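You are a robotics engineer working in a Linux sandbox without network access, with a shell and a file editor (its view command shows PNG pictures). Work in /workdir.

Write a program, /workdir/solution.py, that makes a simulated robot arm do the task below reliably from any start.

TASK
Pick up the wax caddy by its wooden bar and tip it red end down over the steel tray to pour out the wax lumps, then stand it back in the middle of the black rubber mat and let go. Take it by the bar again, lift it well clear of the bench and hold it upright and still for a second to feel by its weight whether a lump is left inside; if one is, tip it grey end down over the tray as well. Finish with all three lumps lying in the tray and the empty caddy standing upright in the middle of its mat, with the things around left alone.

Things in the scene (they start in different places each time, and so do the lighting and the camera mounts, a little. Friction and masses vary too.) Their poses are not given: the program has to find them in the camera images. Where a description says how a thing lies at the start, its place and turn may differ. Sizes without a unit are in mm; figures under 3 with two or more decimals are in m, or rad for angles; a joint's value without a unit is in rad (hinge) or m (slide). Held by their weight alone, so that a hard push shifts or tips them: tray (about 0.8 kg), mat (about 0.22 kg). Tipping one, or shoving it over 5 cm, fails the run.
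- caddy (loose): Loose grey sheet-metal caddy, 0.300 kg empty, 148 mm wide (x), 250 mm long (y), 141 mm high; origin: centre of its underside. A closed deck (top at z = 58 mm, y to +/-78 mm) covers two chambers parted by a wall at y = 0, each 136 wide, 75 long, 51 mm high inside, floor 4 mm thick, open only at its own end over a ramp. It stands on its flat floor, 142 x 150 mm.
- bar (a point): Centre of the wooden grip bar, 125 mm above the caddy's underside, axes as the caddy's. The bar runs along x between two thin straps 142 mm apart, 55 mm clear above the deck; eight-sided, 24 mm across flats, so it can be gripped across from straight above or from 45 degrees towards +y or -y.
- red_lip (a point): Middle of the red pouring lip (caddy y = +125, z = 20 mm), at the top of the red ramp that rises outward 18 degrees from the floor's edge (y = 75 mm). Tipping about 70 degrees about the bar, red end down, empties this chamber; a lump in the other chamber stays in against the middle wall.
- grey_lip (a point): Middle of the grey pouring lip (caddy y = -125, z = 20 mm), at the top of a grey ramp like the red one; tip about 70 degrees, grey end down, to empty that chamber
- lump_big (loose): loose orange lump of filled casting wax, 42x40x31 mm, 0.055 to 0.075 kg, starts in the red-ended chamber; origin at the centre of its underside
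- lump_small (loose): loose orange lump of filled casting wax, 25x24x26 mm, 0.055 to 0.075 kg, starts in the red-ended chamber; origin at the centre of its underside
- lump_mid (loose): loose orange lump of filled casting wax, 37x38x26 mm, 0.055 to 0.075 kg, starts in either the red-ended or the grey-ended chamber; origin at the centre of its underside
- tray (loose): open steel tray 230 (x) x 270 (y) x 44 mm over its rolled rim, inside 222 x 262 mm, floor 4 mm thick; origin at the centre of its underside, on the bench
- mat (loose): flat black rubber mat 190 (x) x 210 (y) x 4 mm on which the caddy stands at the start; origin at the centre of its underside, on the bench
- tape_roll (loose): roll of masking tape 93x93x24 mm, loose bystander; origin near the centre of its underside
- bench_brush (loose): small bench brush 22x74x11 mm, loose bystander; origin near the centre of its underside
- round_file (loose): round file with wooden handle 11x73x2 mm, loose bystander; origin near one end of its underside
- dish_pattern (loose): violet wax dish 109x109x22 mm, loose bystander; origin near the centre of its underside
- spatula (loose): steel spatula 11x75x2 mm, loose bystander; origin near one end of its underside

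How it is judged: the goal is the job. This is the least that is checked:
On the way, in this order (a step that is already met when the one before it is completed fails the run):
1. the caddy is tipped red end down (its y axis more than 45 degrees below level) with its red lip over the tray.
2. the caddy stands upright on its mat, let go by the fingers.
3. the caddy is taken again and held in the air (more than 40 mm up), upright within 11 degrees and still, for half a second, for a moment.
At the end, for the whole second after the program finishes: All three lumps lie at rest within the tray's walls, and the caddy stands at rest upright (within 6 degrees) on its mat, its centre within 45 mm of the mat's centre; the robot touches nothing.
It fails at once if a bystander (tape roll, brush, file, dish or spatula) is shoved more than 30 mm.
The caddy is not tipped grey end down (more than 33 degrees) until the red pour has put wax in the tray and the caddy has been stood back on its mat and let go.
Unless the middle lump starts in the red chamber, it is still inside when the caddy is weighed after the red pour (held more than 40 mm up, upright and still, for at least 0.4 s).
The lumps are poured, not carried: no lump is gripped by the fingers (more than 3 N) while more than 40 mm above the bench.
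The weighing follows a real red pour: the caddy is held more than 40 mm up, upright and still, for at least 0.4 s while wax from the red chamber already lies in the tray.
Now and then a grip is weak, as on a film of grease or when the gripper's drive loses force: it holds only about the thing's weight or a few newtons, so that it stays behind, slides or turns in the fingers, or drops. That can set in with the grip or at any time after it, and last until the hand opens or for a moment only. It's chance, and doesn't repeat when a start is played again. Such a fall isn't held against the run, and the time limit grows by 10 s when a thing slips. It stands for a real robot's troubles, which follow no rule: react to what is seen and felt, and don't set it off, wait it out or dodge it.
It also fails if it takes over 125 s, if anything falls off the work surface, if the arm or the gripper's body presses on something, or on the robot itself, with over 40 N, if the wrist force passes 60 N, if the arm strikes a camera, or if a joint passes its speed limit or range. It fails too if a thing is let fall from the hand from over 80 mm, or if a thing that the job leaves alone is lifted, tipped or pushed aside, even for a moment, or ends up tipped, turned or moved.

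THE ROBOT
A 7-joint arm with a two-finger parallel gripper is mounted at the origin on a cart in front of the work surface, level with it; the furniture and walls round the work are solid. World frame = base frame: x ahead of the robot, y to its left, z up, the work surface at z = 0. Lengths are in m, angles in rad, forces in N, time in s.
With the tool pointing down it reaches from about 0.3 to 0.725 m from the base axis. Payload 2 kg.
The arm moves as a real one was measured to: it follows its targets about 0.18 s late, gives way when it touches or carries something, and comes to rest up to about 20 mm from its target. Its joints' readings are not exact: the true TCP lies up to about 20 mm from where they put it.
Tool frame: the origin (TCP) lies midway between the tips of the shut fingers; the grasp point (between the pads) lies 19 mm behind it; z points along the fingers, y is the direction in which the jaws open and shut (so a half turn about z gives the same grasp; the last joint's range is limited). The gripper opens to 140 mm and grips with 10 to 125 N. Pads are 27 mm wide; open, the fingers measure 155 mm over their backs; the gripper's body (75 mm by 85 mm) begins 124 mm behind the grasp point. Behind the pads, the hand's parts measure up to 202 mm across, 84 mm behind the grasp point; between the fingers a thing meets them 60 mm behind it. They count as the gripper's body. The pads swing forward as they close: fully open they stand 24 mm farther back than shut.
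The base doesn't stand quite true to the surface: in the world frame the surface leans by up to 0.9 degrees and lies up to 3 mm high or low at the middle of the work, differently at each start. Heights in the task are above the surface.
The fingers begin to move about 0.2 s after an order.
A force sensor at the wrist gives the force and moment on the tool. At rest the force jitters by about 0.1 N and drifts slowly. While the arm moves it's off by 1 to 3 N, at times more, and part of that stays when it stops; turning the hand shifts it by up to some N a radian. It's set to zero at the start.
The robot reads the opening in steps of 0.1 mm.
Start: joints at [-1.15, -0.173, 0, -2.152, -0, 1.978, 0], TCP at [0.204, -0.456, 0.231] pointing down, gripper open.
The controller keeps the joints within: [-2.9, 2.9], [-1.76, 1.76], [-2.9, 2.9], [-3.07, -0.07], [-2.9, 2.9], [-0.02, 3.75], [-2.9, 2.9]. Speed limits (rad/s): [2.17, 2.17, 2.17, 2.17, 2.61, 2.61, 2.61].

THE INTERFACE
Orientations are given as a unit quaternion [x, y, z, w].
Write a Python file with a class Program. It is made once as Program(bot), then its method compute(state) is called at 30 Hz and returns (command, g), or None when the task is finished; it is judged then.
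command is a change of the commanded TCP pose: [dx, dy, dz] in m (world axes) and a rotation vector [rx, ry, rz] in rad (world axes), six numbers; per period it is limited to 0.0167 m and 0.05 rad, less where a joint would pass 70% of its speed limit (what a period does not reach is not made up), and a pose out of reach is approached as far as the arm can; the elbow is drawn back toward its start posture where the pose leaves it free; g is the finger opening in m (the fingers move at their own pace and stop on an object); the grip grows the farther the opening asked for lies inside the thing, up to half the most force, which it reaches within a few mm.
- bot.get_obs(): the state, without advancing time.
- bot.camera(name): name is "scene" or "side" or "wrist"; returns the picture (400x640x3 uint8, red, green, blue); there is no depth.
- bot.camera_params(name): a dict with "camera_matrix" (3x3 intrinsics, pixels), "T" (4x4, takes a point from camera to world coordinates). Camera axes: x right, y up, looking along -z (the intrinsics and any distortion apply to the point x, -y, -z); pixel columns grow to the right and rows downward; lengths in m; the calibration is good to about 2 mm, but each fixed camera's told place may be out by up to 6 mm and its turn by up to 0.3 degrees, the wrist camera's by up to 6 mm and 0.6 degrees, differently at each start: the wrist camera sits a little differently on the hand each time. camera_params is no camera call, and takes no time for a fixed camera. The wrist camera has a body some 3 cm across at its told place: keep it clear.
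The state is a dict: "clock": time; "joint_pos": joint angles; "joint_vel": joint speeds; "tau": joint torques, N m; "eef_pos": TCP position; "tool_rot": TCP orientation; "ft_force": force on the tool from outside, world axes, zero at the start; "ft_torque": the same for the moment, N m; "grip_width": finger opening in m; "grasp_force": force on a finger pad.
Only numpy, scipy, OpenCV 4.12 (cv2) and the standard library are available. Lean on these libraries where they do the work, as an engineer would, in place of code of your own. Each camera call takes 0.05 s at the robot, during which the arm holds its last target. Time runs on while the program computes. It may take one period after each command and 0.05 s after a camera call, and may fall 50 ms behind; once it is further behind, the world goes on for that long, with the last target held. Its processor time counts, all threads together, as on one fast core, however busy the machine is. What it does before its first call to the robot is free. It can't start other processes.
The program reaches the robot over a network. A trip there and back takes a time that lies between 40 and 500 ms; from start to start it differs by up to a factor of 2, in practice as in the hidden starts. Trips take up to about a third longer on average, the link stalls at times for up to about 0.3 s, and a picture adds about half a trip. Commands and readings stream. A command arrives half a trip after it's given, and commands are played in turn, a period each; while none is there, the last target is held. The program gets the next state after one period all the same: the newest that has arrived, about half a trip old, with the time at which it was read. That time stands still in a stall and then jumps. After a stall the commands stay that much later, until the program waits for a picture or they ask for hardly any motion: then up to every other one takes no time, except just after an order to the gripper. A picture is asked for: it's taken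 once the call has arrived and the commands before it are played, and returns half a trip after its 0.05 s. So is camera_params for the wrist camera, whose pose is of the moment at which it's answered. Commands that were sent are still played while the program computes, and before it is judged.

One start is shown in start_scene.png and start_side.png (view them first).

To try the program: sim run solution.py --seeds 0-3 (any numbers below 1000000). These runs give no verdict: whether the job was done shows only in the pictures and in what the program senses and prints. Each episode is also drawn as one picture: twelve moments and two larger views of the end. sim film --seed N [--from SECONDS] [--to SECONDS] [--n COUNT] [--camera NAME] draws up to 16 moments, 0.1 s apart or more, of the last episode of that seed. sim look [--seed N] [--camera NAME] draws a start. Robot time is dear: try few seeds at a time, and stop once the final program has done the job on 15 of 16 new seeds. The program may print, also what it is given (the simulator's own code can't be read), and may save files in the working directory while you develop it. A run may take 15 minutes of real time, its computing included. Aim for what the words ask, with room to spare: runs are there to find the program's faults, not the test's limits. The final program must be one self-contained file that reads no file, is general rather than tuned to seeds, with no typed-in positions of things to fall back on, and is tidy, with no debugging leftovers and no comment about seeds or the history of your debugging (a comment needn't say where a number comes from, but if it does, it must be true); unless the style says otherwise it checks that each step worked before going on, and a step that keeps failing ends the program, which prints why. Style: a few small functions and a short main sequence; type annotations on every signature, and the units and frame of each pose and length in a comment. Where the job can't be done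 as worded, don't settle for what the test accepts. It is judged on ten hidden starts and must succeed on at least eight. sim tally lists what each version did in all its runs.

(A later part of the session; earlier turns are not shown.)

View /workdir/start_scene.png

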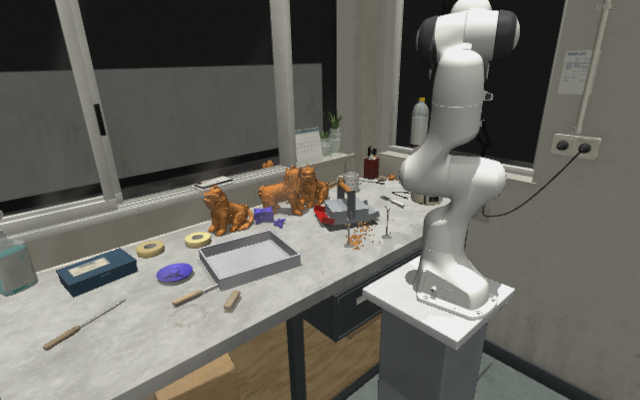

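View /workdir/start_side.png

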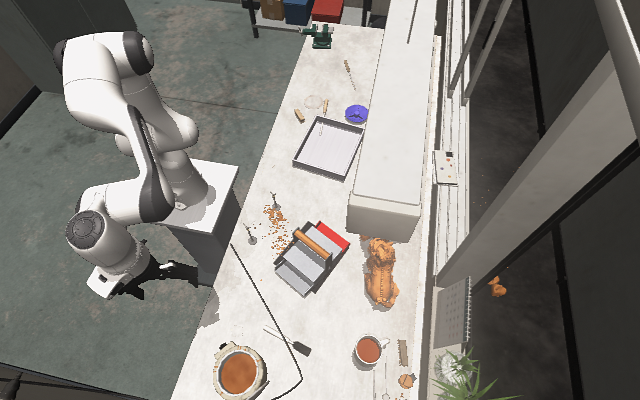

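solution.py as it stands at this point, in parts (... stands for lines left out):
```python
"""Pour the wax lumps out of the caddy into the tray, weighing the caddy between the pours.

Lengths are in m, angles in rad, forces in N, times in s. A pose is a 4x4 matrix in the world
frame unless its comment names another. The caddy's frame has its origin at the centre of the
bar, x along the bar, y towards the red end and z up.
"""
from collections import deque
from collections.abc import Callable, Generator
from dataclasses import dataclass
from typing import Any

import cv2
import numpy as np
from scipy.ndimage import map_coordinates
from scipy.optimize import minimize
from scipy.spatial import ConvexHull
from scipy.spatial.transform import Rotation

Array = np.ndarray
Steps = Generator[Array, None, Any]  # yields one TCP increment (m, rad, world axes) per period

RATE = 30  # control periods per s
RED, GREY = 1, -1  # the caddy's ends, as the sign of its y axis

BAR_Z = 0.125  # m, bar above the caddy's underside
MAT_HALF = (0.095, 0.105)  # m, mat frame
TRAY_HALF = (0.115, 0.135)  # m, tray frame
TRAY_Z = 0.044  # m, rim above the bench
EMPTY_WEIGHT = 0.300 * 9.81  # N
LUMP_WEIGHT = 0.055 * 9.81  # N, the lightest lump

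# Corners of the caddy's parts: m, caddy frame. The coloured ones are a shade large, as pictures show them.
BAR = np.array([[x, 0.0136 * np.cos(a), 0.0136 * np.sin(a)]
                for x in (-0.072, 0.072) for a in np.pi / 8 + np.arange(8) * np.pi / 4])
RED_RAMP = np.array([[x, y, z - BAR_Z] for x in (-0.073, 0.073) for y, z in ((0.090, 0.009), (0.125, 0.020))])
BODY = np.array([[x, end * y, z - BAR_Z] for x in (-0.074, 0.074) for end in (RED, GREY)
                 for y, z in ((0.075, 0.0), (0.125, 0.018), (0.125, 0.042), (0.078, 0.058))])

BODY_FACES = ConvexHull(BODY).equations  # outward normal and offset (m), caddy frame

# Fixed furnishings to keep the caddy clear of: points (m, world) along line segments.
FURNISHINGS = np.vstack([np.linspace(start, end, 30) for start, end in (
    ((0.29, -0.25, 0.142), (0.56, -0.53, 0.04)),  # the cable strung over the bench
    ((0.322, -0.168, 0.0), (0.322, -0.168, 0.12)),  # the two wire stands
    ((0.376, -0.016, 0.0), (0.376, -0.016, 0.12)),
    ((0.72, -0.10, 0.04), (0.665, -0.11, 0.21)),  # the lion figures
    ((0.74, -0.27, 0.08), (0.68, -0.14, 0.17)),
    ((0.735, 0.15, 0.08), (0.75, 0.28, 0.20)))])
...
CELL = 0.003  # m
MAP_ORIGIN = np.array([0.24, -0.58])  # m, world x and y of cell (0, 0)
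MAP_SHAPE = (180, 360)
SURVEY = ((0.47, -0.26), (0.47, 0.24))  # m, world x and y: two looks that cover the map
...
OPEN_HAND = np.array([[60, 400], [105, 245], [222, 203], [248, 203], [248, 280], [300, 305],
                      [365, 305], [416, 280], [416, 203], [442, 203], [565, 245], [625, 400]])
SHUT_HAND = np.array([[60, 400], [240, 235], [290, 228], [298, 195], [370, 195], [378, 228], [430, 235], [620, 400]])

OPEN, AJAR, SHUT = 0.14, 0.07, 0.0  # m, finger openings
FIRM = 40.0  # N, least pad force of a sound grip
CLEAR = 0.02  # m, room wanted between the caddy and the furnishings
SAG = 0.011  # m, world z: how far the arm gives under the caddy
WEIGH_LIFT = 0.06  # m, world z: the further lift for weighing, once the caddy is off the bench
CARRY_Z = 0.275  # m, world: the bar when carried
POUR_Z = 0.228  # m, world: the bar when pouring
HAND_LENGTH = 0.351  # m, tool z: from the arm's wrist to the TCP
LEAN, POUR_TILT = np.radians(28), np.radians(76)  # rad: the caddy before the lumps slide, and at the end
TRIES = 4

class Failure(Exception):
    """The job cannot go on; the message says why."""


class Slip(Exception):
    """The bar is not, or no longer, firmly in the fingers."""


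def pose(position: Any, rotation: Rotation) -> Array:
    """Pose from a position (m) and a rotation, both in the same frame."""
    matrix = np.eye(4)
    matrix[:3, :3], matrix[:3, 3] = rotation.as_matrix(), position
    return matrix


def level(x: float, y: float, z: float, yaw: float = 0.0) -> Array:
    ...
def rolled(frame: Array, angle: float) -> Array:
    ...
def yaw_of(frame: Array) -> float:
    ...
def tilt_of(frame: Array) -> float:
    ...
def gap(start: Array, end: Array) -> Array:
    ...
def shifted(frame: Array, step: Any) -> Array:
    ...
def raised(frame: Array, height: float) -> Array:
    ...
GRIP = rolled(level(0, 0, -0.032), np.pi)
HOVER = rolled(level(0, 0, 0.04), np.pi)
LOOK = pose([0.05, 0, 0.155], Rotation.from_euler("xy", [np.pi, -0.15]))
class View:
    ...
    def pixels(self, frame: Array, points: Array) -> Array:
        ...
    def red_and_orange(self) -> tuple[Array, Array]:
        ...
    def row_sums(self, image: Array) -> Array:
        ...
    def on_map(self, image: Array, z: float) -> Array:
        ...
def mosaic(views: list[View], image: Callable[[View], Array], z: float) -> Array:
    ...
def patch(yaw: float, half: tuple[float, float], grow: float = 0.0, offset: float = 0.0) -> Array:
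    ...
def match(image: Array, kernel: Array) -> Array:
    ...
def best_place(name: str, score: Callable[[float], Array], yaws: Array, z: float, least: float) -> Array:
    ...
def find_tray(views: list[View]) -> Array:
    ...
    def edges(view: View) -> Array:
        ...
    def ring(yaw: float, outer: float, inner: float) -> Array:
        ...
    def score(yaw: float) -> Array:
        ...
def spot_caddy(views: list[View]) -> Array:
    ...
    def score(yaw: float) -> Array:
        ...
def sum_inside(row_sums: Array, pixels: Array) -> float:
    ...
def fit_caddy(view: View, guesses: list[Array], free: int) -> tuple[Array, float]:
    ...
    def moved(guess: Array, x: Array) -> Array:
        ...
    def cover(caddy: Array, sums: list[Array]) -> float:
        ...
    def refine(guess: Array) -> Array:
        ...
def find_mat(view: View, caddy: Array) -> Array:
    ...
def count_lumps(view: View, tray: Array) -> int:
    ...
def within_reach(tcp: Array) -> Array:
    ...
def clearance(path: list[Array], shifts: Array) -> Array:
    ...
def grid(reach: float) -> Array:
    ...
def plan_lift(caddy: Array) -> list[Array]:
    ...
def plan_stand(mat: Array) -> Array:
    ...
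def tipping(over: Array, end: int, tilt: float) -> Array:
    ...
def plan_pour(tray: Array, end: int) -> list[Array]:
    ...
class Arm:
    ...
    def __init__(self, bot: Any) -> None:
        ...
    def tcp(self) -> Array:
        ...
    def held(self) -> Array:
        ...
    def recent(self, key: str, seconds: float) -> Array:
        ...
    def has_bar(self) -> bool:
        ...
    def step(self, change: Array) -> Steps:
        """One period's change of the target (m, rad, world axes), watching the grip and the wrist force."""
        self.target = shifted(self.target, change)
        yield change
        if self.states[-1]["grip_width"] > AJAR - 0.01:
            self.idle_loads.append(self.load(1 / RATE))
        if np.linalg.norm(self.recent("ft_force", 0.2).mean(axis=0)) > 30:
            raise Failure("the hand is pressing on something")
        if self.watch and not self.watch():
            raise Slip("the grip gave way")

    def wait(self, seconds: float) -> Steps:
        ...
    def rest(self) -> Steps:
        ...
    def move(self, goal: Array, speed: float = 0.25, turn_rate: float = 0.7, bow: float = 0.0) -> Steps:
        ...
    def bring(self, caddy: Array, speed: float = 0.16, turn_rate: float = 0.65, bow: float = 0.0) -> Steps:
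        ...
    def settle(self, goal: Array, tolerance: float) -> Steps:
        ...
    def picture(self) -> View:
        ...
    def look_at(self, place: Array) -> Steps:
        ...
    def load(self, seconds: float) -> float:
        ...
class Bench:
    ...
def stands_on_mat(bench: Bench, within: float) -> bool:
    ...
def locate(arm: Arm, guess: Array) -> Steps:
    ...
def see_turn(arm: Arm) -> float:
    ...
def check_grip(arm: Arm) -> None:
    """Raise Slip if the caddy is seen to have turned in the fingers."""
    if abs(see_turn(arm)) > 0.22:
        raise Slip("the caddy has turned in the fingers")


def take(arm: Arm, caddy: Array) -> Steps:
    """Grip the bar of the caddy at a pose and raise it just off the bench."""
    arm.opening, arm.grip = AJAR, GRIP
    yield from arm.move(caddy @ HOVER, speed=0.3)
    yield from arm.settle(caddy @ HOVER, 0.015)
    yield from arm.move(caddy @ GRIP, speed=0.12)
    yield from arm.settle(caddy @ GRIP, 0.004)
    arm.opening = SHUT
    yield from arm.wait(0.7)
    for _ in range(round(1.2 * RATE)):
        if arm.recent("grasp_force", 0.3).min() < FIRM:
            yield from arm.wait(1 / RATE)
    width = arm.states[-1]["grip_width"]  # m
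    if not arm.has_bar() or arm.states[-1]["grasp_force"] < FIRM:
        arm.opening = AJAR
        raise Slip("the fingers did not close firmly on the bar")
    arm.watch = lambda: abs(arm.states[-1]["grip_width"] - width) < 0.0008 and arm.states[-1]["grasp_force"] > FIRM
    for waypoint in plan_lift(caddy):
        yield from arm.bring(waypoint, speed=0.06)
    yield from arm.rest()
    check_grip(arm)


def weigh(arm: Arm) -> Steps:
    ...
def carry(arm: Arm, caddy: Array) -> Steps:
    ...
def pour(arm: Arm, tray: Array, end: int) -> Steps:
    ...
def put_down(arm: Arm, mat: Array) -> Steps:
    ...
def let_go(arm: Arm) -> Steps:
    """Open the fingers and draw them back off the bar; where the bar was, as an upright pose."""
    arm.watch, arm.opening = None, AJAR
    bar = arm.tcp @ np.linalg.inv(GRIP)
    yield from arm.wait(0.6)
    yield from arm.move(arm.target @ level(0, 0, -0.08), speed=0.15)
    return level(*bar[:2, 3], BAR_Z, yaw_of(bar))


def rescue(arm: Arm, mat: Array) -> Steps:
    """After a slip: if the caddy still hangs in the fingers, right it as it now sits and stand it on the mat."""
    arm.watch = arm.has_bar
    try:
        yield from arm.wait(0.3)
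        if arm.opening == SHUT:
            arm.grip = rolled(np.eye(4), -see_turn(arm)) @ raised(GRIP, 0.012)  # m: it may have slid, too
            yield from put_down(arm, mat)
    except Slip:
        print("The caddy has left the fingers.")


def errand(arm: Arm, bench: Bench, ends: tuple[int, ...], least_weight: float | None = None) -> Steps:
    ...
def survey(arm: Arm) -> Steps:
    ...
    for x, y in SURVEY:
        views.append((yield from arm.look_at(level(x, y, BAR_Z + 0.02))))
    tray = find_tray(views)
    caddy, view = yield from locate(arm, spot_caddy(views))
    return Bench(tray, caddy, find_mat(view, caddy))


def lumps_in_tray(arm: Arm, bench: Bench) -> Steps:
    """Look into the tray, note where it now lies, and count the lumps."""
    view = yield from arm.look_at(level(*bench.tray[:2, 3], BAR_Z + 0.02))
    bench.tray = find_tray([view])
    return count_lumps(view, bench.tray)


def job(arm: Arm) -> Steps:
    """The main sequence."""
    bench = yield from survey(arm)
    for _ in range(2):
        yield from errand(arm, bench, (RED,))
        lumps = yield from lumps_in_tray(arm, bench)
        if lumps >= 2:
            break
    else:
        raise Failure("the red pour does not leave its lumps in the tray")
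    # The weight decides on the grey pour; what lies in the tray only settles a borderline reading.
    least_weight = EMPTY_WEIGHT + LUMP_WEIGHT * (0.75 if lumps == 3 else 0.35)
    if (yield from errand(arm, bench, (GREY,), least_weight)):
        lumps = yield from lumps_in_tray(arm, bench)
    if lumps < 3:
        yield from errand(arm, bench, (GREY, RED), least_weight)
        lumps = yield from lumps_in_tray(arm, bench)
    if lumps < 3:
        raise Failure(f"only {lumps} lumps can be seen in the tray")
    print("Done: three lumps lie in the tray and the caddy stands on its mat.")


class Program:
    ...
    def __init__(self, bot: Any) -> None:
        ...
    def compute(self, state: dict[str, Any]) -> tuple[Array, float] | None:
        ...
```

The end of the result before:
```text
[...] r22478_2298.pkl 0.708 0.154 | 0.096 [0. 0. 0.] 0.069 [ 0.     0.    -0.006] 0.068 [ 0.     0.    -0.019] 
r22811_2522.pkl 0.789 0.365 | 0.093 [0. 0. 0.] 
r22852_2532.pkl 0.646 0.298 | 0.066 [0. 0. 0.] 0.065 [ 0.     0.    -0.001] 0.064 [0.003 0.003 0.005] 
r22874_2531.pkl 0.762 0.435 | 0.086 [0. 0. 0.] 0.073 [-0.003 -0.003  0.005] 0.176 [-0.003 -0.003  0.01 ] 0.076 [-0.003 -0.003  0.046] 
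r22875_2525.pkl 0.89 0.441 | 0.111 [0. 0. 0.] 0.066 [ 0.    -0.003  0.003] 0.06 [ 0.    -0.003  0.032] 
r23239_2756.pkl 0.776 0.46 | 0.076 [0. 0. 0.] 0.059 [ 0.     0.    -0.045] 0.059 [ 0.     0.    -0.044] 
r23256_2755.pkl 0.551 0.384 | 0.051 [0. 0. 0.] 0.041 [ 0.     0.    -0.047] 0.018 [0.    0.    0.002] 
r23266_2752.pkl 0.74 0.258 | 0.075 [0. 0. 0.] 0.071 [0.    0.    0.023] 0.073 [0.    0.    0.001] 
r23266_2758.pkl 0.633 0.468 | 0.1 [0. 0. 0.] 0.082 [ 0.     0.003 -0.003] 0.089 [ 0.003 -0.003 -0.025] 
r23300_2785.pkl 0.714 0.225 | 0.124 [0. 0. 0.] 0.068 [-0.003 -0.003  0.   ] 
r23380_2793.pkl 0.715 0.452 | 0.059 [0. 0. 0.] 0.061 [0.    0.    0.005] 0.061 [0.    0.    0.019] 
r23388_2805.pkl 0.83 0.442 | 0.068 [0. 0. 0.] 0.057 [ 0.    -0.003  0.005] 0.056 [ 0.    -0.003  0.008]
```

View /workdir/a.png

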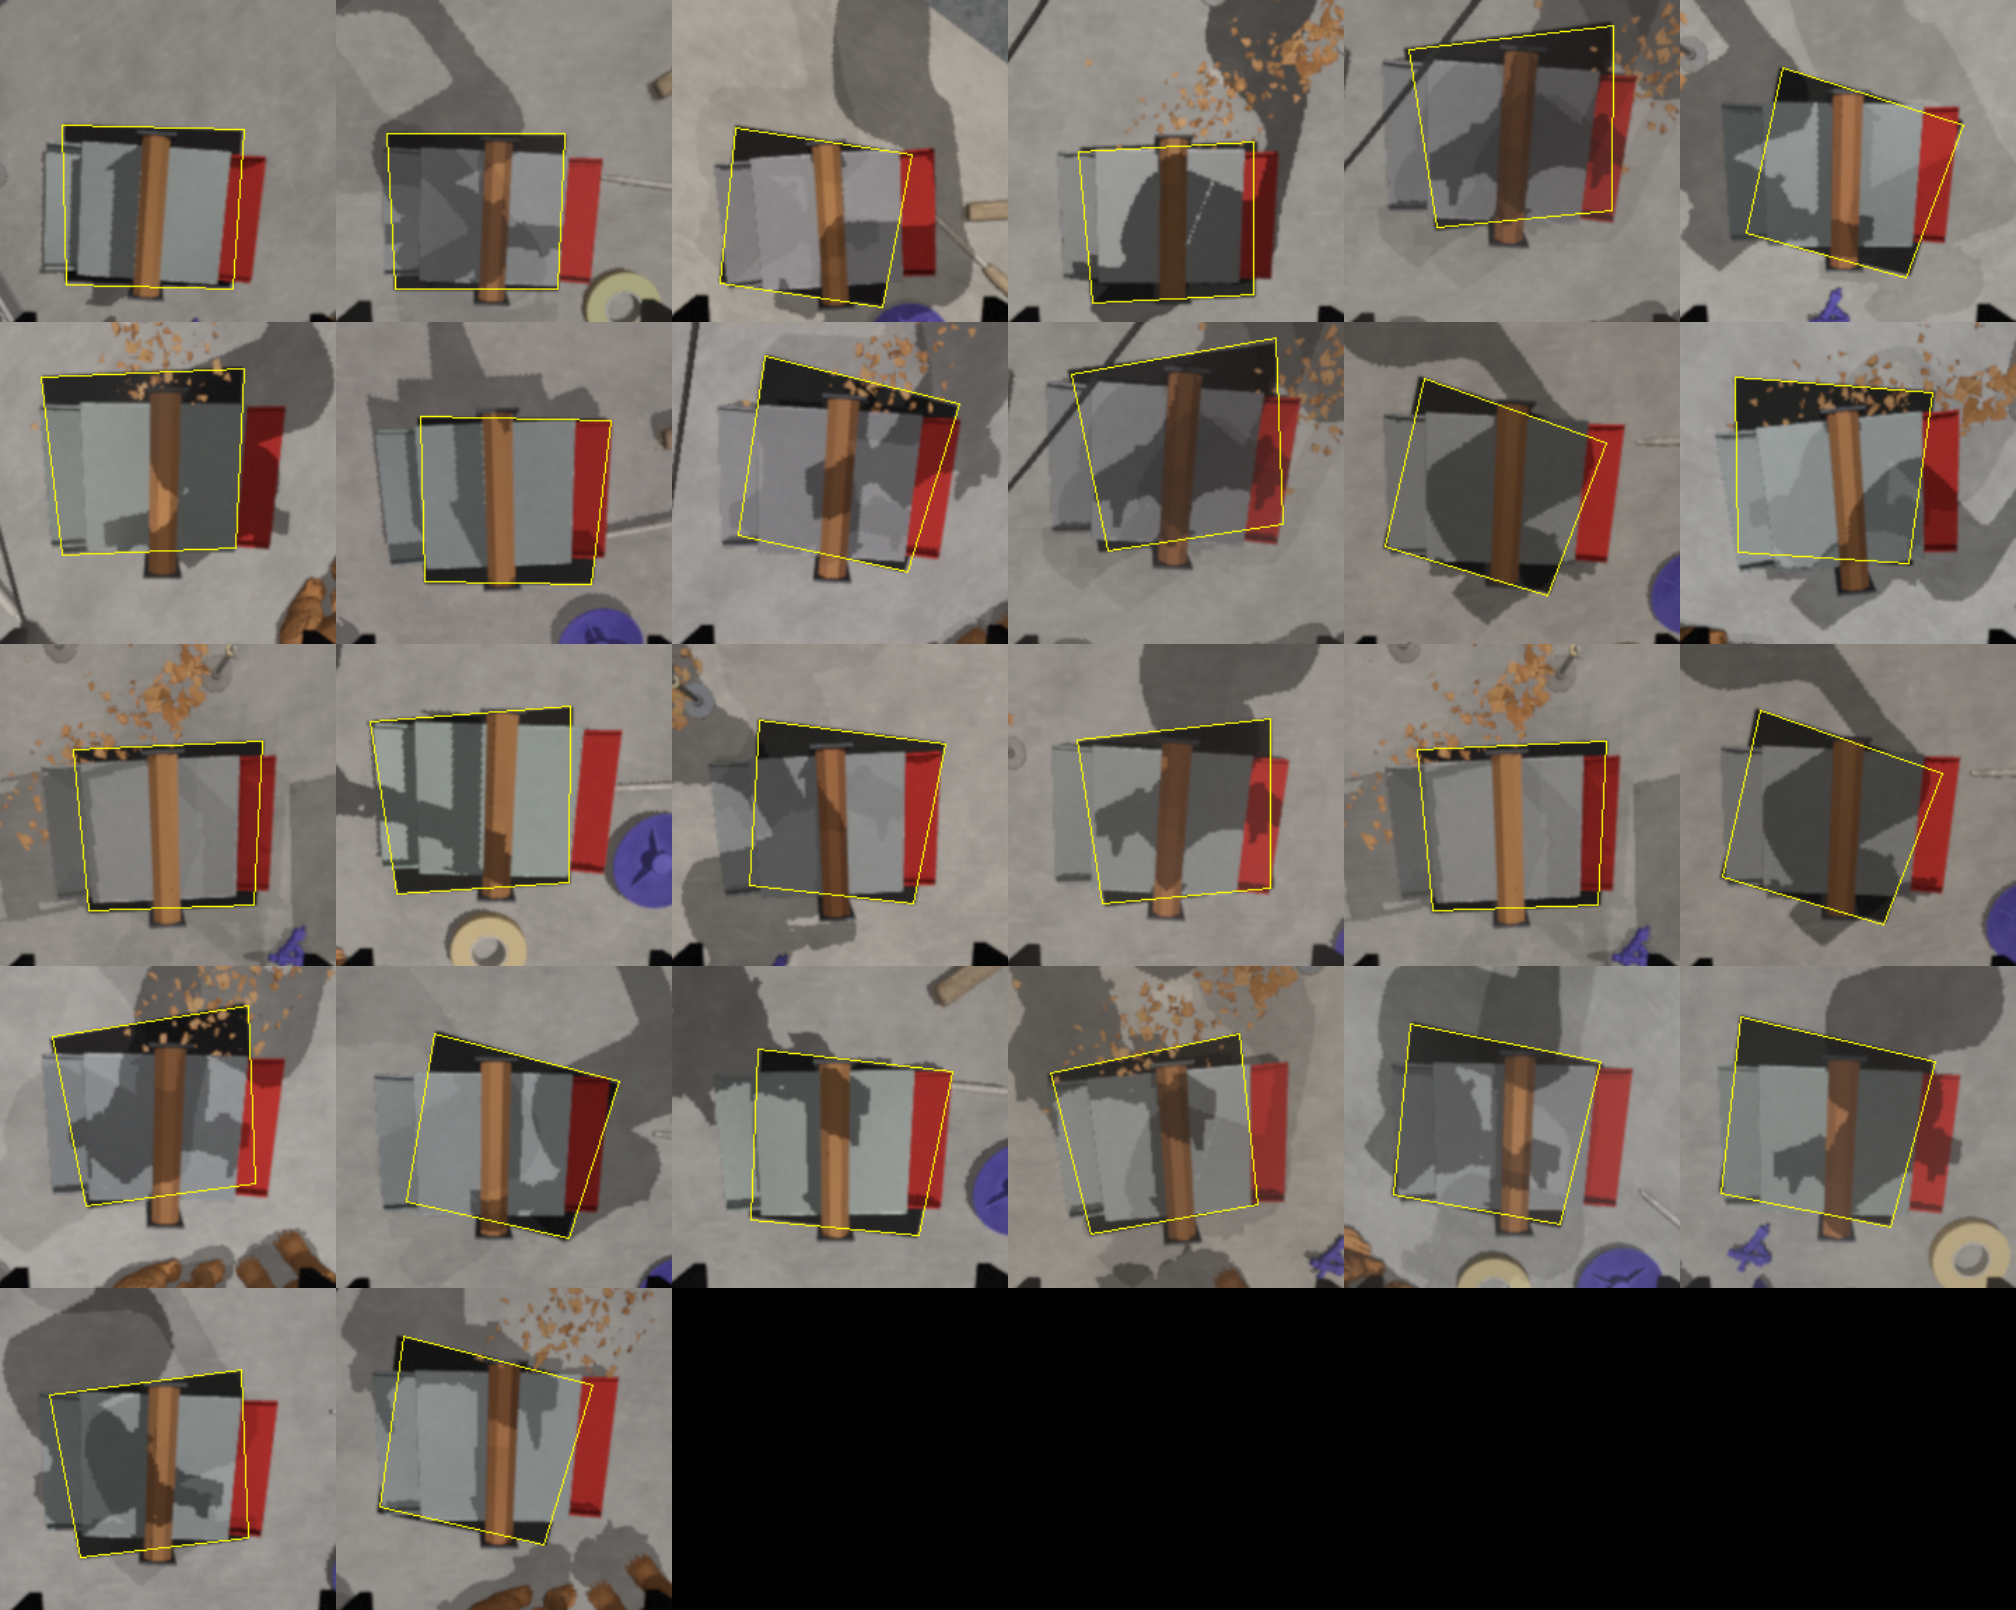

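```bash
cd /workdir; grep "^seed.*ran\|lump 0\|turn" o.txt | awk '{ if($1=="seed") printf "\n%s ",$2; else if($1=="lump") printf "%.1f ",$2*1000; else printf "[%d] ",$3}'; echo; cat > t10.py <<'E'
from work import *
import pickle,glob
out=[]
for f,k in (('r23266_2758',-1),('r23266_2752',-1),('r21892_1960',-1),('r23300_2785',-1),('r23282_2802',-1),('r22123_2140',6),('r23256_2755',-1)):
    p=pickle.load(open(f'data/{f}.pkl','rb'))[0][k];v=View(p[1],p[2],p[3].astype(np.float32));s=cv2.cvtColor(v.rgb,cv2.COLOR_RGB2HSV)[...,1]
    out.append(np.vstack([v.rgb[:200,200:460,::-1],cv2.applyColorMap(np.clip(s*1.6,0,255).astype(np.uint8)[:200,200:460],cv2.COLORMAP_TURBO),cv2.cvtColor((v.red_and_orange()[1]*255).astype(np.uint8),cv2.COLOR_GRAY2BGR)[:200,200:460]]))
cv2.imwrite('a.png',np.hstack(out))
E
python3 t10.py
```

View /workdir/a.png

View /workdir/pics/film_38_103.png

```text

100: [6020] [6440] 18.2 9.2 1.5 [6235] [5997] 18.2 13.7 9.2 
101: [6455] [6615] 17.7 14.9 10.1 [5688] 
102: [6206] [7103] 18.7 9.0 4.7 [6658] [6335] 18.8 14.0 9.0 
103: [5598] [6430] 16.6 8.5 3.0 [6043] [5870] 16.2 15.5 7.7 
104: [6260] [6898] 
105: [6150] [6453] 18.8 8.8 4.8 [5689] [5594] 18.7 16.1 9.2 
106: 
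107: [5534] [6066] 18.0 8.7 1.5 [6054] [5531] 18.0 14.2 8.7
```

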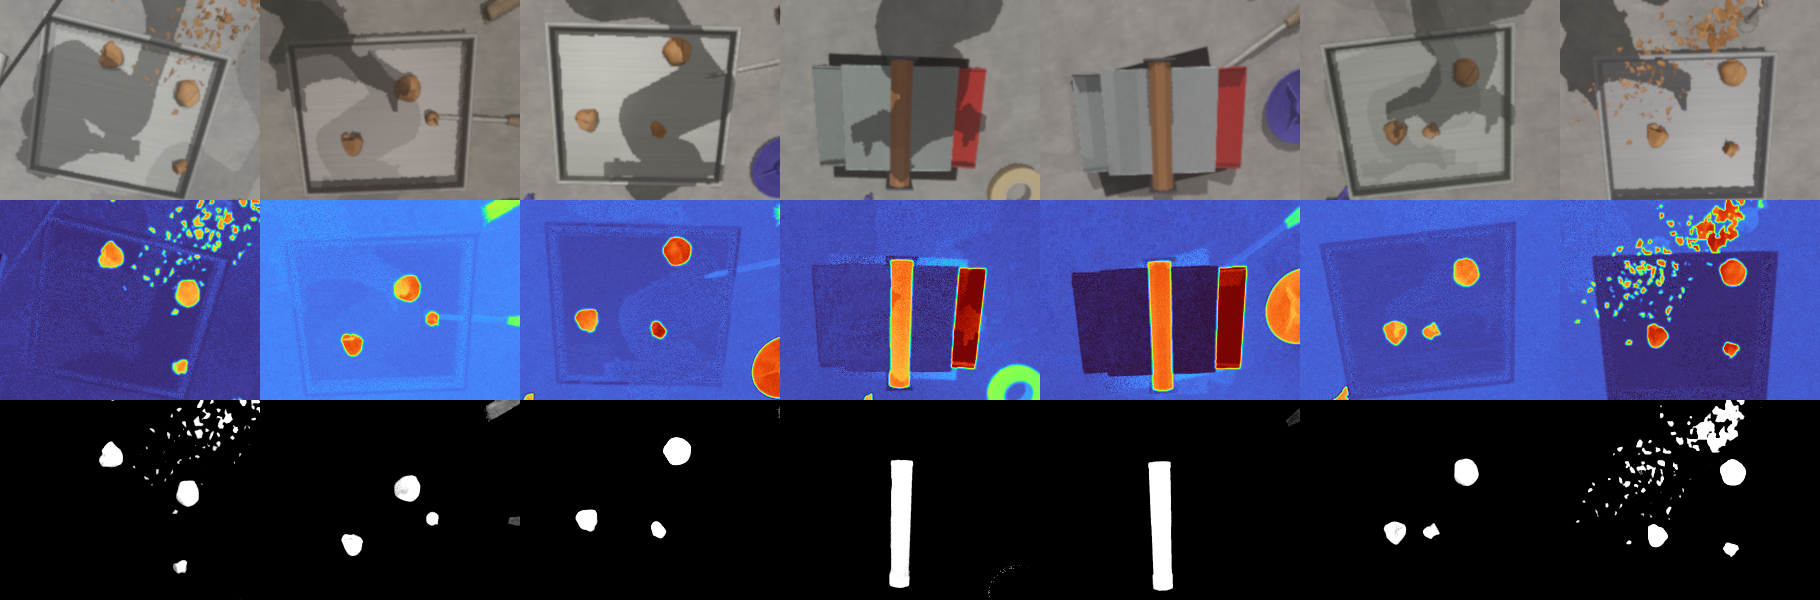

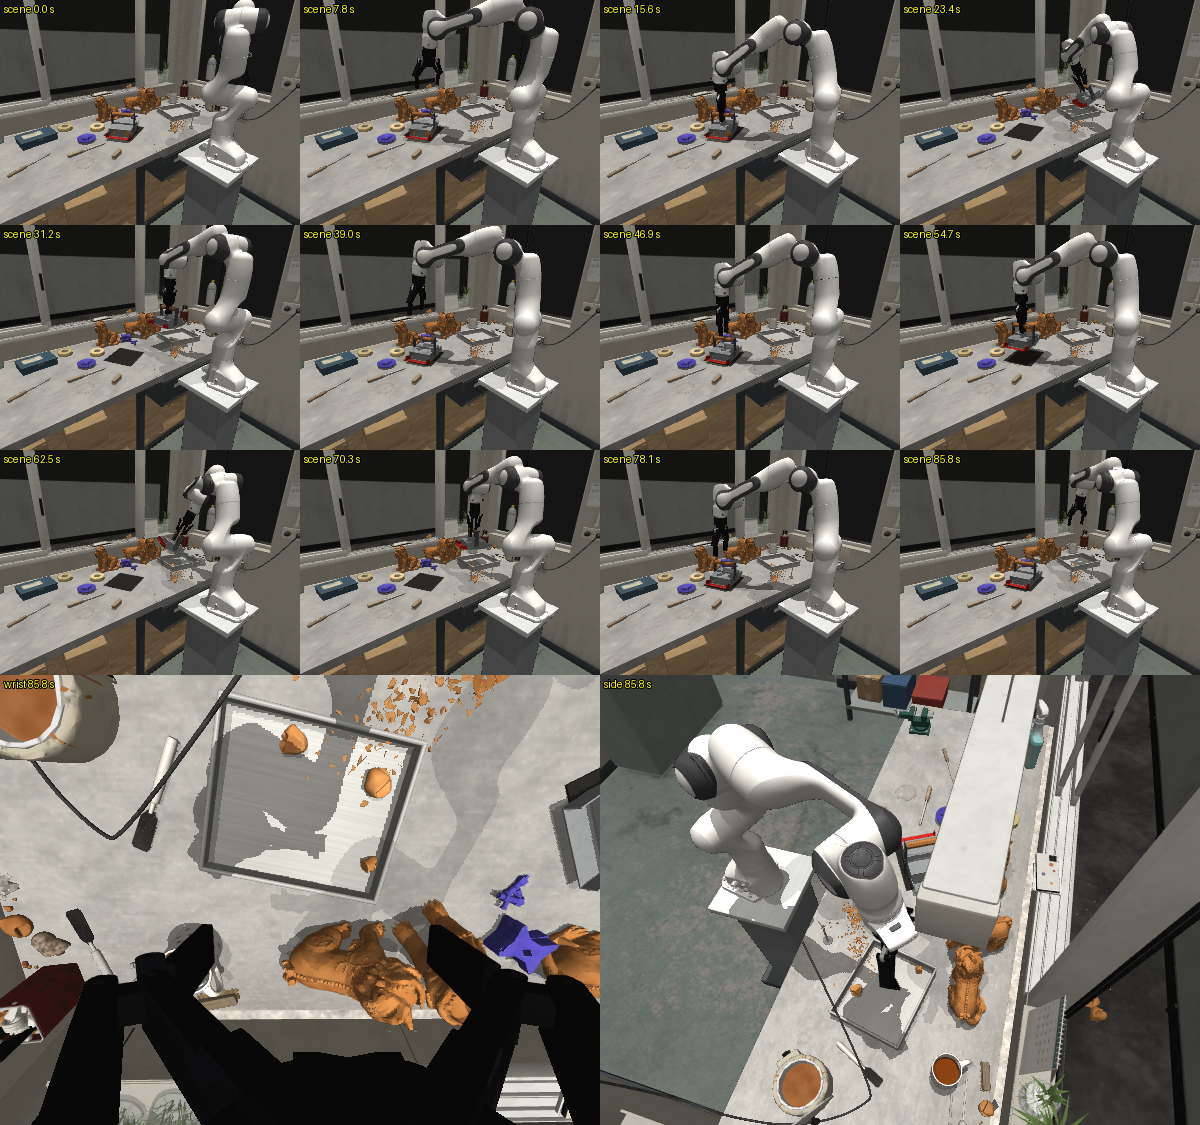

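```bash
cd /workdir; python3 - <<'E'
import re
s=open('work.py').read()
def rep(a,b):
    global s
    assert a in s,a
    s=s.replace(a,b)
rep("from typing import Any\n","from typing import Any, TypeVar\n")
rep("from scipy.ndimage","from numpy.typing import ArrayLike\nfrom scipy.ndimage")
rep("Steps = Generator[Array, None, Any]  # yields one TCP increment (m, rad, world axes) per period",'Result = TypeVar("Result")\nSteps = Generator[Array, None, Result]  # yields one TCP increment (m, rad, world axes) per period')
rep("position: Any","position: ArrayLike");rep("step: Any","step: Array")
ret={'look_at':'View','locate':'tuple[Array, View]','weigh':'float','let_go':'Array','errand':'bool','survey':'Bench','lumps_in_tray':'int'}
s=re.sub(r"def (\w+)\((.*)\) -> Steps:",lambda m:f"def {m[1]}({m[2]}) -> Steps[{ret.get(m[1],'None')}]:",s)
rep('''    arm.watch = arm.has_bar
    try:
        yield from arm.wait(0.3)
        if arm.opening == SHUT:
            arm.grip = rolled(np.eye(4), -see_turn(arm)) @ raised(GRIP, 0.012)  # m: it may have slid, too
            yield from put_down(arm, mat)
''','''    if arm.watch is None:  # it was never lifted
        return
    arm.watch = arm.has_bar
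    try:
        yield from arm.wait(0.3)
        arm.grip = rolled(np.eye(4), -see_turn(arm)) @ raised(GRIP, 0.012)  # m, tool z: it may have slid, too
        yield from put_down(arm, mat)
''')
rep("        arm.opening = AJAR\n        raise Slip","        raise Slip")
rep("(0.078, 0.058))])\n\nBODY_FACES","(0.078, 0.058))])\nBODY_FACES")
rep("WEIGH_LIFT = 0.06","WEIGH_LIFT = 0.065")
rep("TRIES = 4","TRIES = 4  # of a look or a grip, before giving up")
rep("    def bring(self, caddy: Array, speed: float = 0.16, turn_rate: float = 0.65, bow: float = 0.0) -> Steps[None]:","    def bring(self, caddy: Array, speed: float = 0.16, turn_rate: float = 0.65, bow: float = 0.0) -> Steps[None]:")
rep('''    def look_at(self, place: Array) -> Steps[View]:
        """Picture of a pose at the bar's height from above it, with the hand open."""''','''    def look_at(self, place: Array) -> Steps[View]:
        """Picture taken from above a pose at about the bar's height, with the hand open."""''')
rep('''    """Open the fingers and draw them back off the bar; where the bar was, as an upright pose."""''','''    """Open the fingers and draw them back off the bar; returns the upright pose at which to look for the caddy."""''')
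rep("""bar, x along the bar, y towards the red end and z up.
""","""bar, x along the bar, y towards the red end and z up. Bare heights are along world z.
""")
open('work.py','w').write(s)
E
grep -v '#DBG' work.py > solution.py; awk 'length>120{print FILENAME": "FNR}' solution.py; wc -l solution.py; sed -n 68,345p solution.py; sim run solution.py --seeds 200-207
```

```text
679 solution.py
POUR_Z = 0.228  # m, world: the bar when pouring
HAND_LENGTH = 0.351  # m, tool z: from the arm's wrist to the TCP
LEAN, POUR_TILT = np.radians(28), np.radians(76)  # rad: the caddy before the lumps slide, and at the end
TRIES = 4  # of a look or a grip, before giving up


class Failure(Exception):
    """The job cannot go on; the message says why."""


class Slip(Exception):
    """The bar is not, or no longer, firmly in the fingers."""


def pose(position: ArrayLike, rotation: Rotation) -> Array:
    """Pose from a position (m) and a rotation, both in the same frame."""
    matrix = np.eye(4)
    matrix[:3, :3], matrix[:3, 3] = rotation.as_matrix(), position
    return matrix


def level(x: float, y: float, z: float, yaw: float = 0.0) -> Array:
    """Upright pose at x, y, z (m), turned by yaw (rad) about z."""
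    return pose([x, y, z], Rotation.from_euler("z", yaw))


def rolled(frame: Array, angle: float) -> Array:
    """A pose turned by angle (rad) about its own x axis."""
    return frame @ pose([0, 0, 0], Rotation.from_euler("x", angle))


def yaw_of(frame: Array) -> float:
    """Heading (rad) of a pose's x axis."""
    return float(np.arctan2(frame[1, 0], frame[0, 0]))


def tilt_of(frame: Array) -> float:
    """Angle (rad) between a pose's z axis and the vertical."""
    return float(np.arccos(np.clip(frame[2, 2], -1, 1)))


def gap(start: Array, end: Array) -> Array:
    """Shift (m) and rotation vector (rad) from one pose to another, world axes."""
    return np.r_[end[:3, 3] - start[:3, 3], Rotation.from_matrix(end[:3, :3] @ start[:3, :3].T).as_rotvec()]


def shifted(frame: Array, step: Array) -> Array:
    """A pose moved by a shift (m) and a rotation vector (rad), world axes."""
    return pose(frame[:3, 3] + step[:3], Rotation.from_rotvec(step[3:]) * Rotation.from_matrix(frame[:3, :3]))


def raised(frame: Array, height: float) -> Array:
    """A pose moved up by height (m, world z)."""
    return level(0, 0, height) @ frame


# TCP poses in the frame of the caddy, or of whatever is looked at (m, rad).
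GRIP = rolled(level(0, 0, -0.032), np.pi)
HOVER = rolled(level(0, 0, 0.04), np.pi)
LOOK = pose([0.05, 0, 0.155], Rotation.from_euler("xy", [np.pi, -0.15]))


@dataclass
class View:
    """A wrist picture."""
    rgb: Array
    projection: Array  # 3x4, world point (m) to pixel
    clear: Array  # 1 where the hand does not hide the scene, else 0

    def pixels(self, frame: Array, points: Array) -> Array:
        """Pixels of points (m) given in the frame of a pose."""
        rays = np.c_[points, np.ones(len(points))] @ (self.projection @ frame).T
        return rays[:, :2] / rays[:, 2:]

    def red_and_orange(self) -> tuple[Array, Array]:
        """How red (the ramp) and how orange (wood and wax) each pixel is, 0 to 1."""
        hue, saturation, value = cv2.split(cv2.cvtColor(self.rgb.astype(np.float32), cv2.COLOR_RGB2HSV))
        hue = (hue + 180) % 360 - 180  # degrees
        vivid = np.clip((saturation - 0.22) / 0.2, 0, 1) * (saturation * value > 14)
        return vivid * (abs(hue) < 12), vivid * (abs(hue - 26) < 12)

    def row_sums(self, image: Array) -> Array:
        """Running sums along the rows of a per-pixel image, smoothed and without the hand."""
        return np.cumsum(cv2.GaussianBlur(image * self.clear, (0, 0), 1.0), axis=1)

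    def on_map(self, image: Array, z: float) -> Array:
        """A per-pixel image laid on the bench map at height z (m, world); 0 where unseen."""
        cell = np.array([[0, CELL, MAP_ORIGIN[0]], [CELL, 0, MAP_ORIGIN[1]], [0, 0, z], [0, 0, 1]])
        return cv2.warpPerspective((image * self.clear).astype(np.float32), self.projection @ cell,
                                   MAP_SHAPE[::-1], flags=cv2.INTER_LINEAR | cv2.WARP_INVERSE_MAP)


def mosaic(views: list[View], image: Callable[[View], Array], z: float) -> Array:
    """Mean of the views' images on the bench map at height z (m, world)."""
    seen = sum(view.on_map(view.clear, z) for view in views)
    return sum(view.on_map(image(view), z) for view in views) / np.maximum(seen, 1)


def patch(yaw: float, half: tuple[float, float], grow: float = 0.0, offset: float = 0.0) -> Array:
    """Map kernel of a rectangle turned by yaw (rad); half sizes, growth and y offset in m, own frame."""
    x, y = np.mgrid[-62:63, -62:63] * CELL
    along, across = x * np.cos(yaw) + y * np.sin(yaw), y * np.cos(yaw) - x * np.sin(yaw) - offset
    return np.clip(0.5 + (np.minimum(half[0] - abs(along), half[1] - abs(across)) + grow) / CELL, 0, 1)


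def match(image: Array, kernel: Array) -> Array:
    """Correlation of a map with a kernel; 1 for a perfect match."""
    kernel = (kernel / kernel[kernel > 0].sum()).astype(np.float32)
    return cv2.filter2D(image, -1, kernel, borderType=cv2.BORDER_CONSTANT)


def best_place(name: str, score: Callable[[float], Array], yaws: Array, z: float, least: float) -> Array:
    """Upright pose at height z (m, world) with the best score over the map and the yaws (rad)."""
    scores = np.array([score(yaw) for yaw in yaws])
    if scores.max() < least:
        raise Failure(f"the {name} cannot be seen")
    turn, *cell = np.unravel_index(scores.argmax(), scores.shape)
    return level(*(MAP_ORIGIN + CELL * np.array(cell)), z, yaws[turn])


def find_tray(views: list[View]) -> Array:
    """Pose of the centre of the tray's rim: rings of edges at rim and floor height, plain in and around."""
    def edges(view: View) -> Array:
        light = np.log(view.rgb.max(axis=2).astype(np.float32) + 10)
        return np.minimum(2 * np.hypot(cv2.Sobel(light, -1, 1, 0), cv2.Sobel(light, -1, 0, 1)), 1)

    def ring(yaw: float, outer: float, inner: float) -> Array:
        band = patch(yaw, TRAY_HALF, outer) - patch(yaw, TRAY_HALF, inner)  # m beyond the rim
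        return band / band.sum()

    def score(yaw: float) -> Array:
        return (match(rim, ring(yaw, 0.002, -0.006) - 0.7 * ring(yaw, 0.016, 0.006))
                + 0.5 * match(floor, ring(yaw, 0.0, -0.008) - ring(yaw, -0.015, -0.1)))

    rim, floor = mosaic(views, edges, TRAY_Z), mosaic(views, edges, 0.004)
    return best_place("tray", score, np.radians(np.arange(-60, 61, 3)), TRAY_Z, least=0.3)


def spot_caddy(views: list[View]) -> Array:
    """Rough pose of the caddy: an orange strip with the red ramp beside it."""
    def score(yaw: float) -> Array:
        bar = match(wood, 2 * patch(yaw, (0.07, 0.012)) - patch(yaw, (0.07, 0.03)))
        return np.maximum(bar, 0) * match(red, patch(yaw, (0.07, 0.045), offset=0.108))

    red = mosaic(views, lambda view: view.red_and_orange()[0], 0.02)
    wood = mosaic(views, lambda view: view.red_and_orange()[1], BAR_Z)
    return best_place("caddy", score, np.radians(np.arange(-96, 97, 8)), BAR_Z, least=0.01)


def sum_inside(row_sums: Array, pixels: Array) -> float:
    """Sum of an image over the convex hull of pixels, from its running row sums (Green's theorem)."""
    hull = pixels[cv2.convexHull(pixels.astype(np.float32), returnPoints=False)[:, 0]]
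    sides = np.roll(hull, -1, axis=0) - hull
    column, row = (hull + sides * np.linspace(0.0125, 0.9875, 40)[:, None, None]).T
    return float(map_coordinates(row_sums, [row, column - 0.5], order=1, mode="nearest").mean(axis=1) @ sides[:, 1])


def fit_caddy(view: View, guesses: list[Array], free: int) -> tuple[Array, float]:
    """Caddy pose near one of the guesses that best covers the red and wood pixels, and the share they fill.

    free is 4 to vary place and yaw only, or 6 to vary the tilt too.
    """
    def moved(guess: Array, x: Array) -> Array:
        x = np.r_[x, np.zeros(6 - free)]  # m, caddy frame; the turns as arcs at 0.1 m
        return guess @ pose(x[:3], Rotation.from_euler("zxy", x[3:] / 0.1))

    def cover(caddy: Array, sums: list[Array]) -> float:
        return sum(sum_inside(image, view.pixels(caddy, part)) for image, part in zip(sums, (RED_RAMP, BAR)))

    def refine(guess: Array) -> Array:
        for size in (0.015, -0.006, 0.003):  # m
            options = {"initial_simplex": size * np.eye(free + 1, free, -1), "xatol": 2e-4, "fatol": 1.0}
            found = minimize(lambda x: -cover(moved(guess, x), votes), np.zeros(free), method="Nelder-Mead",
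                             options=options)
            guess = moved(guess, found.x)
        return guess

    votes = [view.row_sums(2 * colour - 1) for colour in view.red_and_orange()]
    best = max(map(refine, guesses), key=lambda caddy: cover(caddy, votes))
    area = cover(best, 2 * [np.cumsum(np.ones_like(view.clear), axis=1)])  # pixels
    return best, 0.5 + 0.5 * cover(best, votes) / max(area, 1000)


def find_mat(view: View, caddy: Array) -> Array:
    """Pose of the centre of the mat's top, from the black border round the caddy that stands on it."""
    value = view.rgb.max(axis=2).astype(np.float32)
    value -= 0.8 * np.percentile(value[:260][view.clear[:260] == 0], 20)  # lens haze, as seen on the black fingers
    dark = np.clip((0.31 - value / np.percentile(value[:200], 75)) / 0.05, -1, 1)
    dark[view.red_and_orange()[1] > 0.3] = 0
    cv2.fillConvexPoly(dark, cv2.convexHull(view.pixels(caddy, BODY).round().astype(np.int32)), 0)
    z = caddy[2, 3] - BAR_Z  # m, world
    image = view.on_map(dark, z)
    distance = np.linalg.norm(MAP_ORIGIN + CELL * np.indices(MAP_SHAPE).transpose(1, 2, 0) - caddy[:2, 3], axis=2)
    return best_place("mat", lambda yaw: match(image, patch(yaw, MAT_HALF)) * (distance < 0.06),
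                      yaw_of(caddy) + np.radians(np.arange(-30, 31, 3)), z, least=0.01)


def count_lumps(view: View, tray: Array) -> int:
    """Number of lumps within the tray's walls: wax patches thicker than a crumb, the thickest first."""
    walls = np.array([[x * TRAY_HALF[0], y * TRAY_HALF[1], 0] for x, y in ((1, 1), (1, -1), (-1, -1), (-1, 1))])
    outline = view.pixels(tray, walls).astype(np.float32)
    pixel = np.sqrt(4 * np.prod(TRAY_HALF) / cv2.contourArea(outline))  # m
    inside = cv2.fillConvexPoly(np.zeros(view.clear.shape, np.uint8), outline.round().astype(np.int32), 1)
    wax = inside * (view.red_and_orange()[1] > 0.5)
    for count in range(3):
        _, radius, _, centre = cv2.minMaxLoc(cv2.distanceTransform(wax, cv2.DIST_L2, cv2.DIST_MASK_PRECISE))
        if radius * pixel < 0.0063:
            return count
        cv2.circle(wax, centre, round(1.2 * radius), 0, cv2.FILLED)
    return 3


def within_reach(tcp: Array) -> Array:
    """A TCP pose, drawn level towards the base as far as needed for the arm not to be stretched out."""
    wrist = (tcp @ level(0, 0, -HAND_LENGTH))[:3, 3]  # m, world
    radius = np.hypot(*wrist[:2])
    limit = 0.088 + np.sqrt(max(0.68 ** 2 - (wrist[2] - 0.333) ** 2, 0))  # m: wrist offset, span, shoulder height
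    return level(*wrist[:2] / radius * min(limit - radius, 0), 0) @ tcp


def clearance(path: list[Array], shifts: Array) -> Array:
    """Least distance (m) from the furnishings to the caddy along a path of poses, for each world shift (m) of it."""
    distances = [((FURNISHINGS - caddy[:3, 3] - shifts[:, None]) @ caddy[:3, :3] @ BODY_FACES[:, :3].T
                  + BODY_FACES[:, 3]).max(axis=2).min(axis=1) for caddy in path]
    return np.min(distances, axis=0)


def grid(reach: float) -> Array:
    """Level shifts (m, world) of up to reach (m) each way."""
    return np.array([[x, y, 0] for x in np.linspace(-reach, reach, 11) for y in np.linspace(-reach, reach, 11)])


def plan_lift(caddy: Array) -> list[Array]:
    """Caddy poses that lead from where it stands to just off the bench with a free way straight up."""
    low = level(*caddy[:2, 3], caddy[2, 3] + 0.02, yaw_of(caddy))
    shifts = grid(0.05)
    room = clearance([raised(low, height) for height in np.linspace(0, 0.12, 7)], shifts)
    best = shifts[np.argmax(np.minimum(room, CLEAR) - 0.3 * np.linalg.norm(shifts, axis=1))]
    if tilt_of(caddy) > 0.05:  # it leans on something: straight up before it is righted
        return [raised(caddy, 0.05)]
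    return [raised(caddy, 0.003), level(*best) @ low] if np.linalg.norm(best) > 0.025 else [level(*best) @ low]


def plan_stand(mat: Array) -> Array:
    """Caddy pose on the middle of the mat, a little turned or moved only where the furnishings crowd it."""
    shifts, plans = grid(0.012), []
    for turn in np.linspace(-0.3, 0.3, 7):
        stand = mat @ level(0, 0, BAR_Z, turn)
        room = clearance([raised(stand, height) for height in np.linspace(0, 0.06, 5)], shifts)
        score = np.minimum(room, CLEAR / 2) - 0.3 * np.linalg.norm(shifts, axis=1) - 0.01 * abs(turn)
        plans.append((score.max(), level(*shifts[score.argmax()]) @ stand))
    return max(plans, key=lambda plan: plan[0])[1]


def tipping(over: Array, end: int, tilt: float) -> Array:
    """Caddy pose at a tilt (rad) from an upright pose: it sinks, then advances so that the lip sweeps less."""
    sink = np.interp(tilt, [0, LEAN], [0, CARRY_Z - POUR_Z])  # m
    advance = np.interp(tilt, [LEAN, POUR_TILT], [0, 0.045])  # m
    return rolled(over @ level(0, end * advance, -sink), -end * tilt)


def plan_pour(tray: Array, end: int) -> list[Array]:
    """Caddy poses over the tray (upright, leaning, tipped) that land the lumps well inside and touch nothing."""
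    landing = np.array([[x, end * y, 0] for x in (-0.06, 0.06) for y in (0.0, 0.10)])  # m, caddy frame
    shifts, plans = grid(0.07), []
    for yaw in np.linspace(-0.6, 0.6, 9):
        over = level(*tray[:2, 3], CARRY_Z, yaw)
        path = [tipping(over, end, tilt) for tilt in np.r_[0, LEAN / 2, np.linspace(LEAN, POUR_TILT, 6)]]
        spots = (landing @ over[:3, :3].T + shifts[:, None]) @ tray[:3, :2]  # m, tray frame
        margins = (TRAY_HALF - abs(spots)).min(axis=1)  # m, along the tray's x and y
        room = clearance(path, shifts)
        wrist = (path[-1] @ GRIP @ level(0, 0, -HAND_LENGTH))[:3, 3]  # m, world
        reach = np.linalg.norm((wrist + shifts)[:, :2], axis=1)  # m, from the base axis
        strain = abs(reach - np.clip(reach, 0.45, 0.69))
        score = 3 * np.minimum(room, CLEAR) + margins.min(axis=1) + 0.2 * margins.sum(axis=1) - strain
        shift = level(*shifts[score.argmax()])
        plans.append((score.max(), [shift @ path[0], shift @ path[2], shift @ path[-1]]))
    return max(plans, key=lambda plan: plan[0])[1]
seed 200: ran (65.13 s, 2.34 s of it while the program computed)
  peaks (forces smoothed over 0.04 s; joint_speed as a share of its limit): {'wrist_N': 6.35, 'joint_speed': 0.36}
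  printed:
    The caddy weighs 3.03 N; empty it is 2.94 N.
    Done: three lumps lie in the tray and the caddy stands on its mat.
seed 201: ran (80.38 s, 2.85 s of it while the program computed)
  peaks (forces smoothed over 0.04 s; joint_speed as a share of its limit): {'wrist_N': 8.33, 'joint_speed': 0.39}
  printed:
    The caddy weighs 3.46 N; empty it is 2.94 N.
    Done: three lumps lie in the tray and the caddy stands on its mat.
seed 202: ran (60.63 s, 2.34 s of it while the program computed)
  peaks (forces smoothed over 0.04 s; joint_speed as a share of its limit): {'wrist_N': 6.01, 'joint_speed': 0.36}
  printed:
    The caddy weighs 3.08 N; empty it is 2.94 N.
    Done: three lumps lie in the tray and the caddy stands on its mat.
seed 203: ran (64.69 s, 2.38 s of it while the program computed)
  peaks (forces smoothed over 0.04 s; joint_speed as a share of its limit): {'wrist_N': 6.05, 'joint_speed': 0.34}
  printed:
    The caddy weighs 3.03 N; empty it is 2.94 N.
    Done: three lumps lie in the tray and the caddy stands on its mat.
seed 204: ran (63.72 s, 2.33 s of it while the program computed)
  peaks (forces smoothed over 0.04 s; joint_speed as a share of its limit): {'wrist_N': 7.42, 'joint_speed': 0.33}
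  printed:
    The caddy weighs 3.02 N; empty it is 2.94 N.
    Done: three lumps lie in the tray and the caddy stands on its mat.
seed 205: ran (60.45 s, 2.38 s of it while the program computed)
  peaks (forces smoothed over 0.04 s; joint_speed as a share of its limit): {'wrist_N': 6.73, 'joint_speed': 0.43}
  printed:
    The caddy weighs 3.00 N; empty it is 2.94 N.
    Done: three lumps lie in the tray and the caddy stands on its mat.
seed 206: ran (67.78 s, 2.41 s of it while the program computed)
  peaks (forces smoothed over 0.04 s; joint_speed as a share of its limit): {'wrist_N': 6.79, 'joint_speed': 0.34}
  printed:
    The caddy weighs 2.96 N; empty it is 2.94 N.
    Done: three lumps lie in the tray and the caddy stands on its mat.
seed 207: ran (79.1 s, 2.88 s of it while the program computed)
  peaks (forces smoothed over 0.04 s; joint_speed as a share of its limit): {'wrist_N': 9.39, 'joint_speed': 0.36}
  printed:
    The caddy weighs 3.44 N; empty it is 2.94 N.
    Done: three lumps lie in the tray and the caddy stands on its mat.
seed 200 drawn, picture: /workdir/pics/film_46_200.png
seed 201 drawn, picture: /workdir/pics/film_46_201.png
seed 202 drawn, picture: /workdir/pics/film_46_202.png
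seed 203 drawn, picture: /workdir/pics/film_46_203.png
seed 204 drawn, picture: /workdir/pics/film_46_204.png
seed 205 drawn, picture: /workdir/pics/film_46_205.png
seed 206 drawn, picture: /workdir/pics/film_46_206.png
seed 207 drawn, picture: /workdir/pics/film_46_207.png
8 run
```

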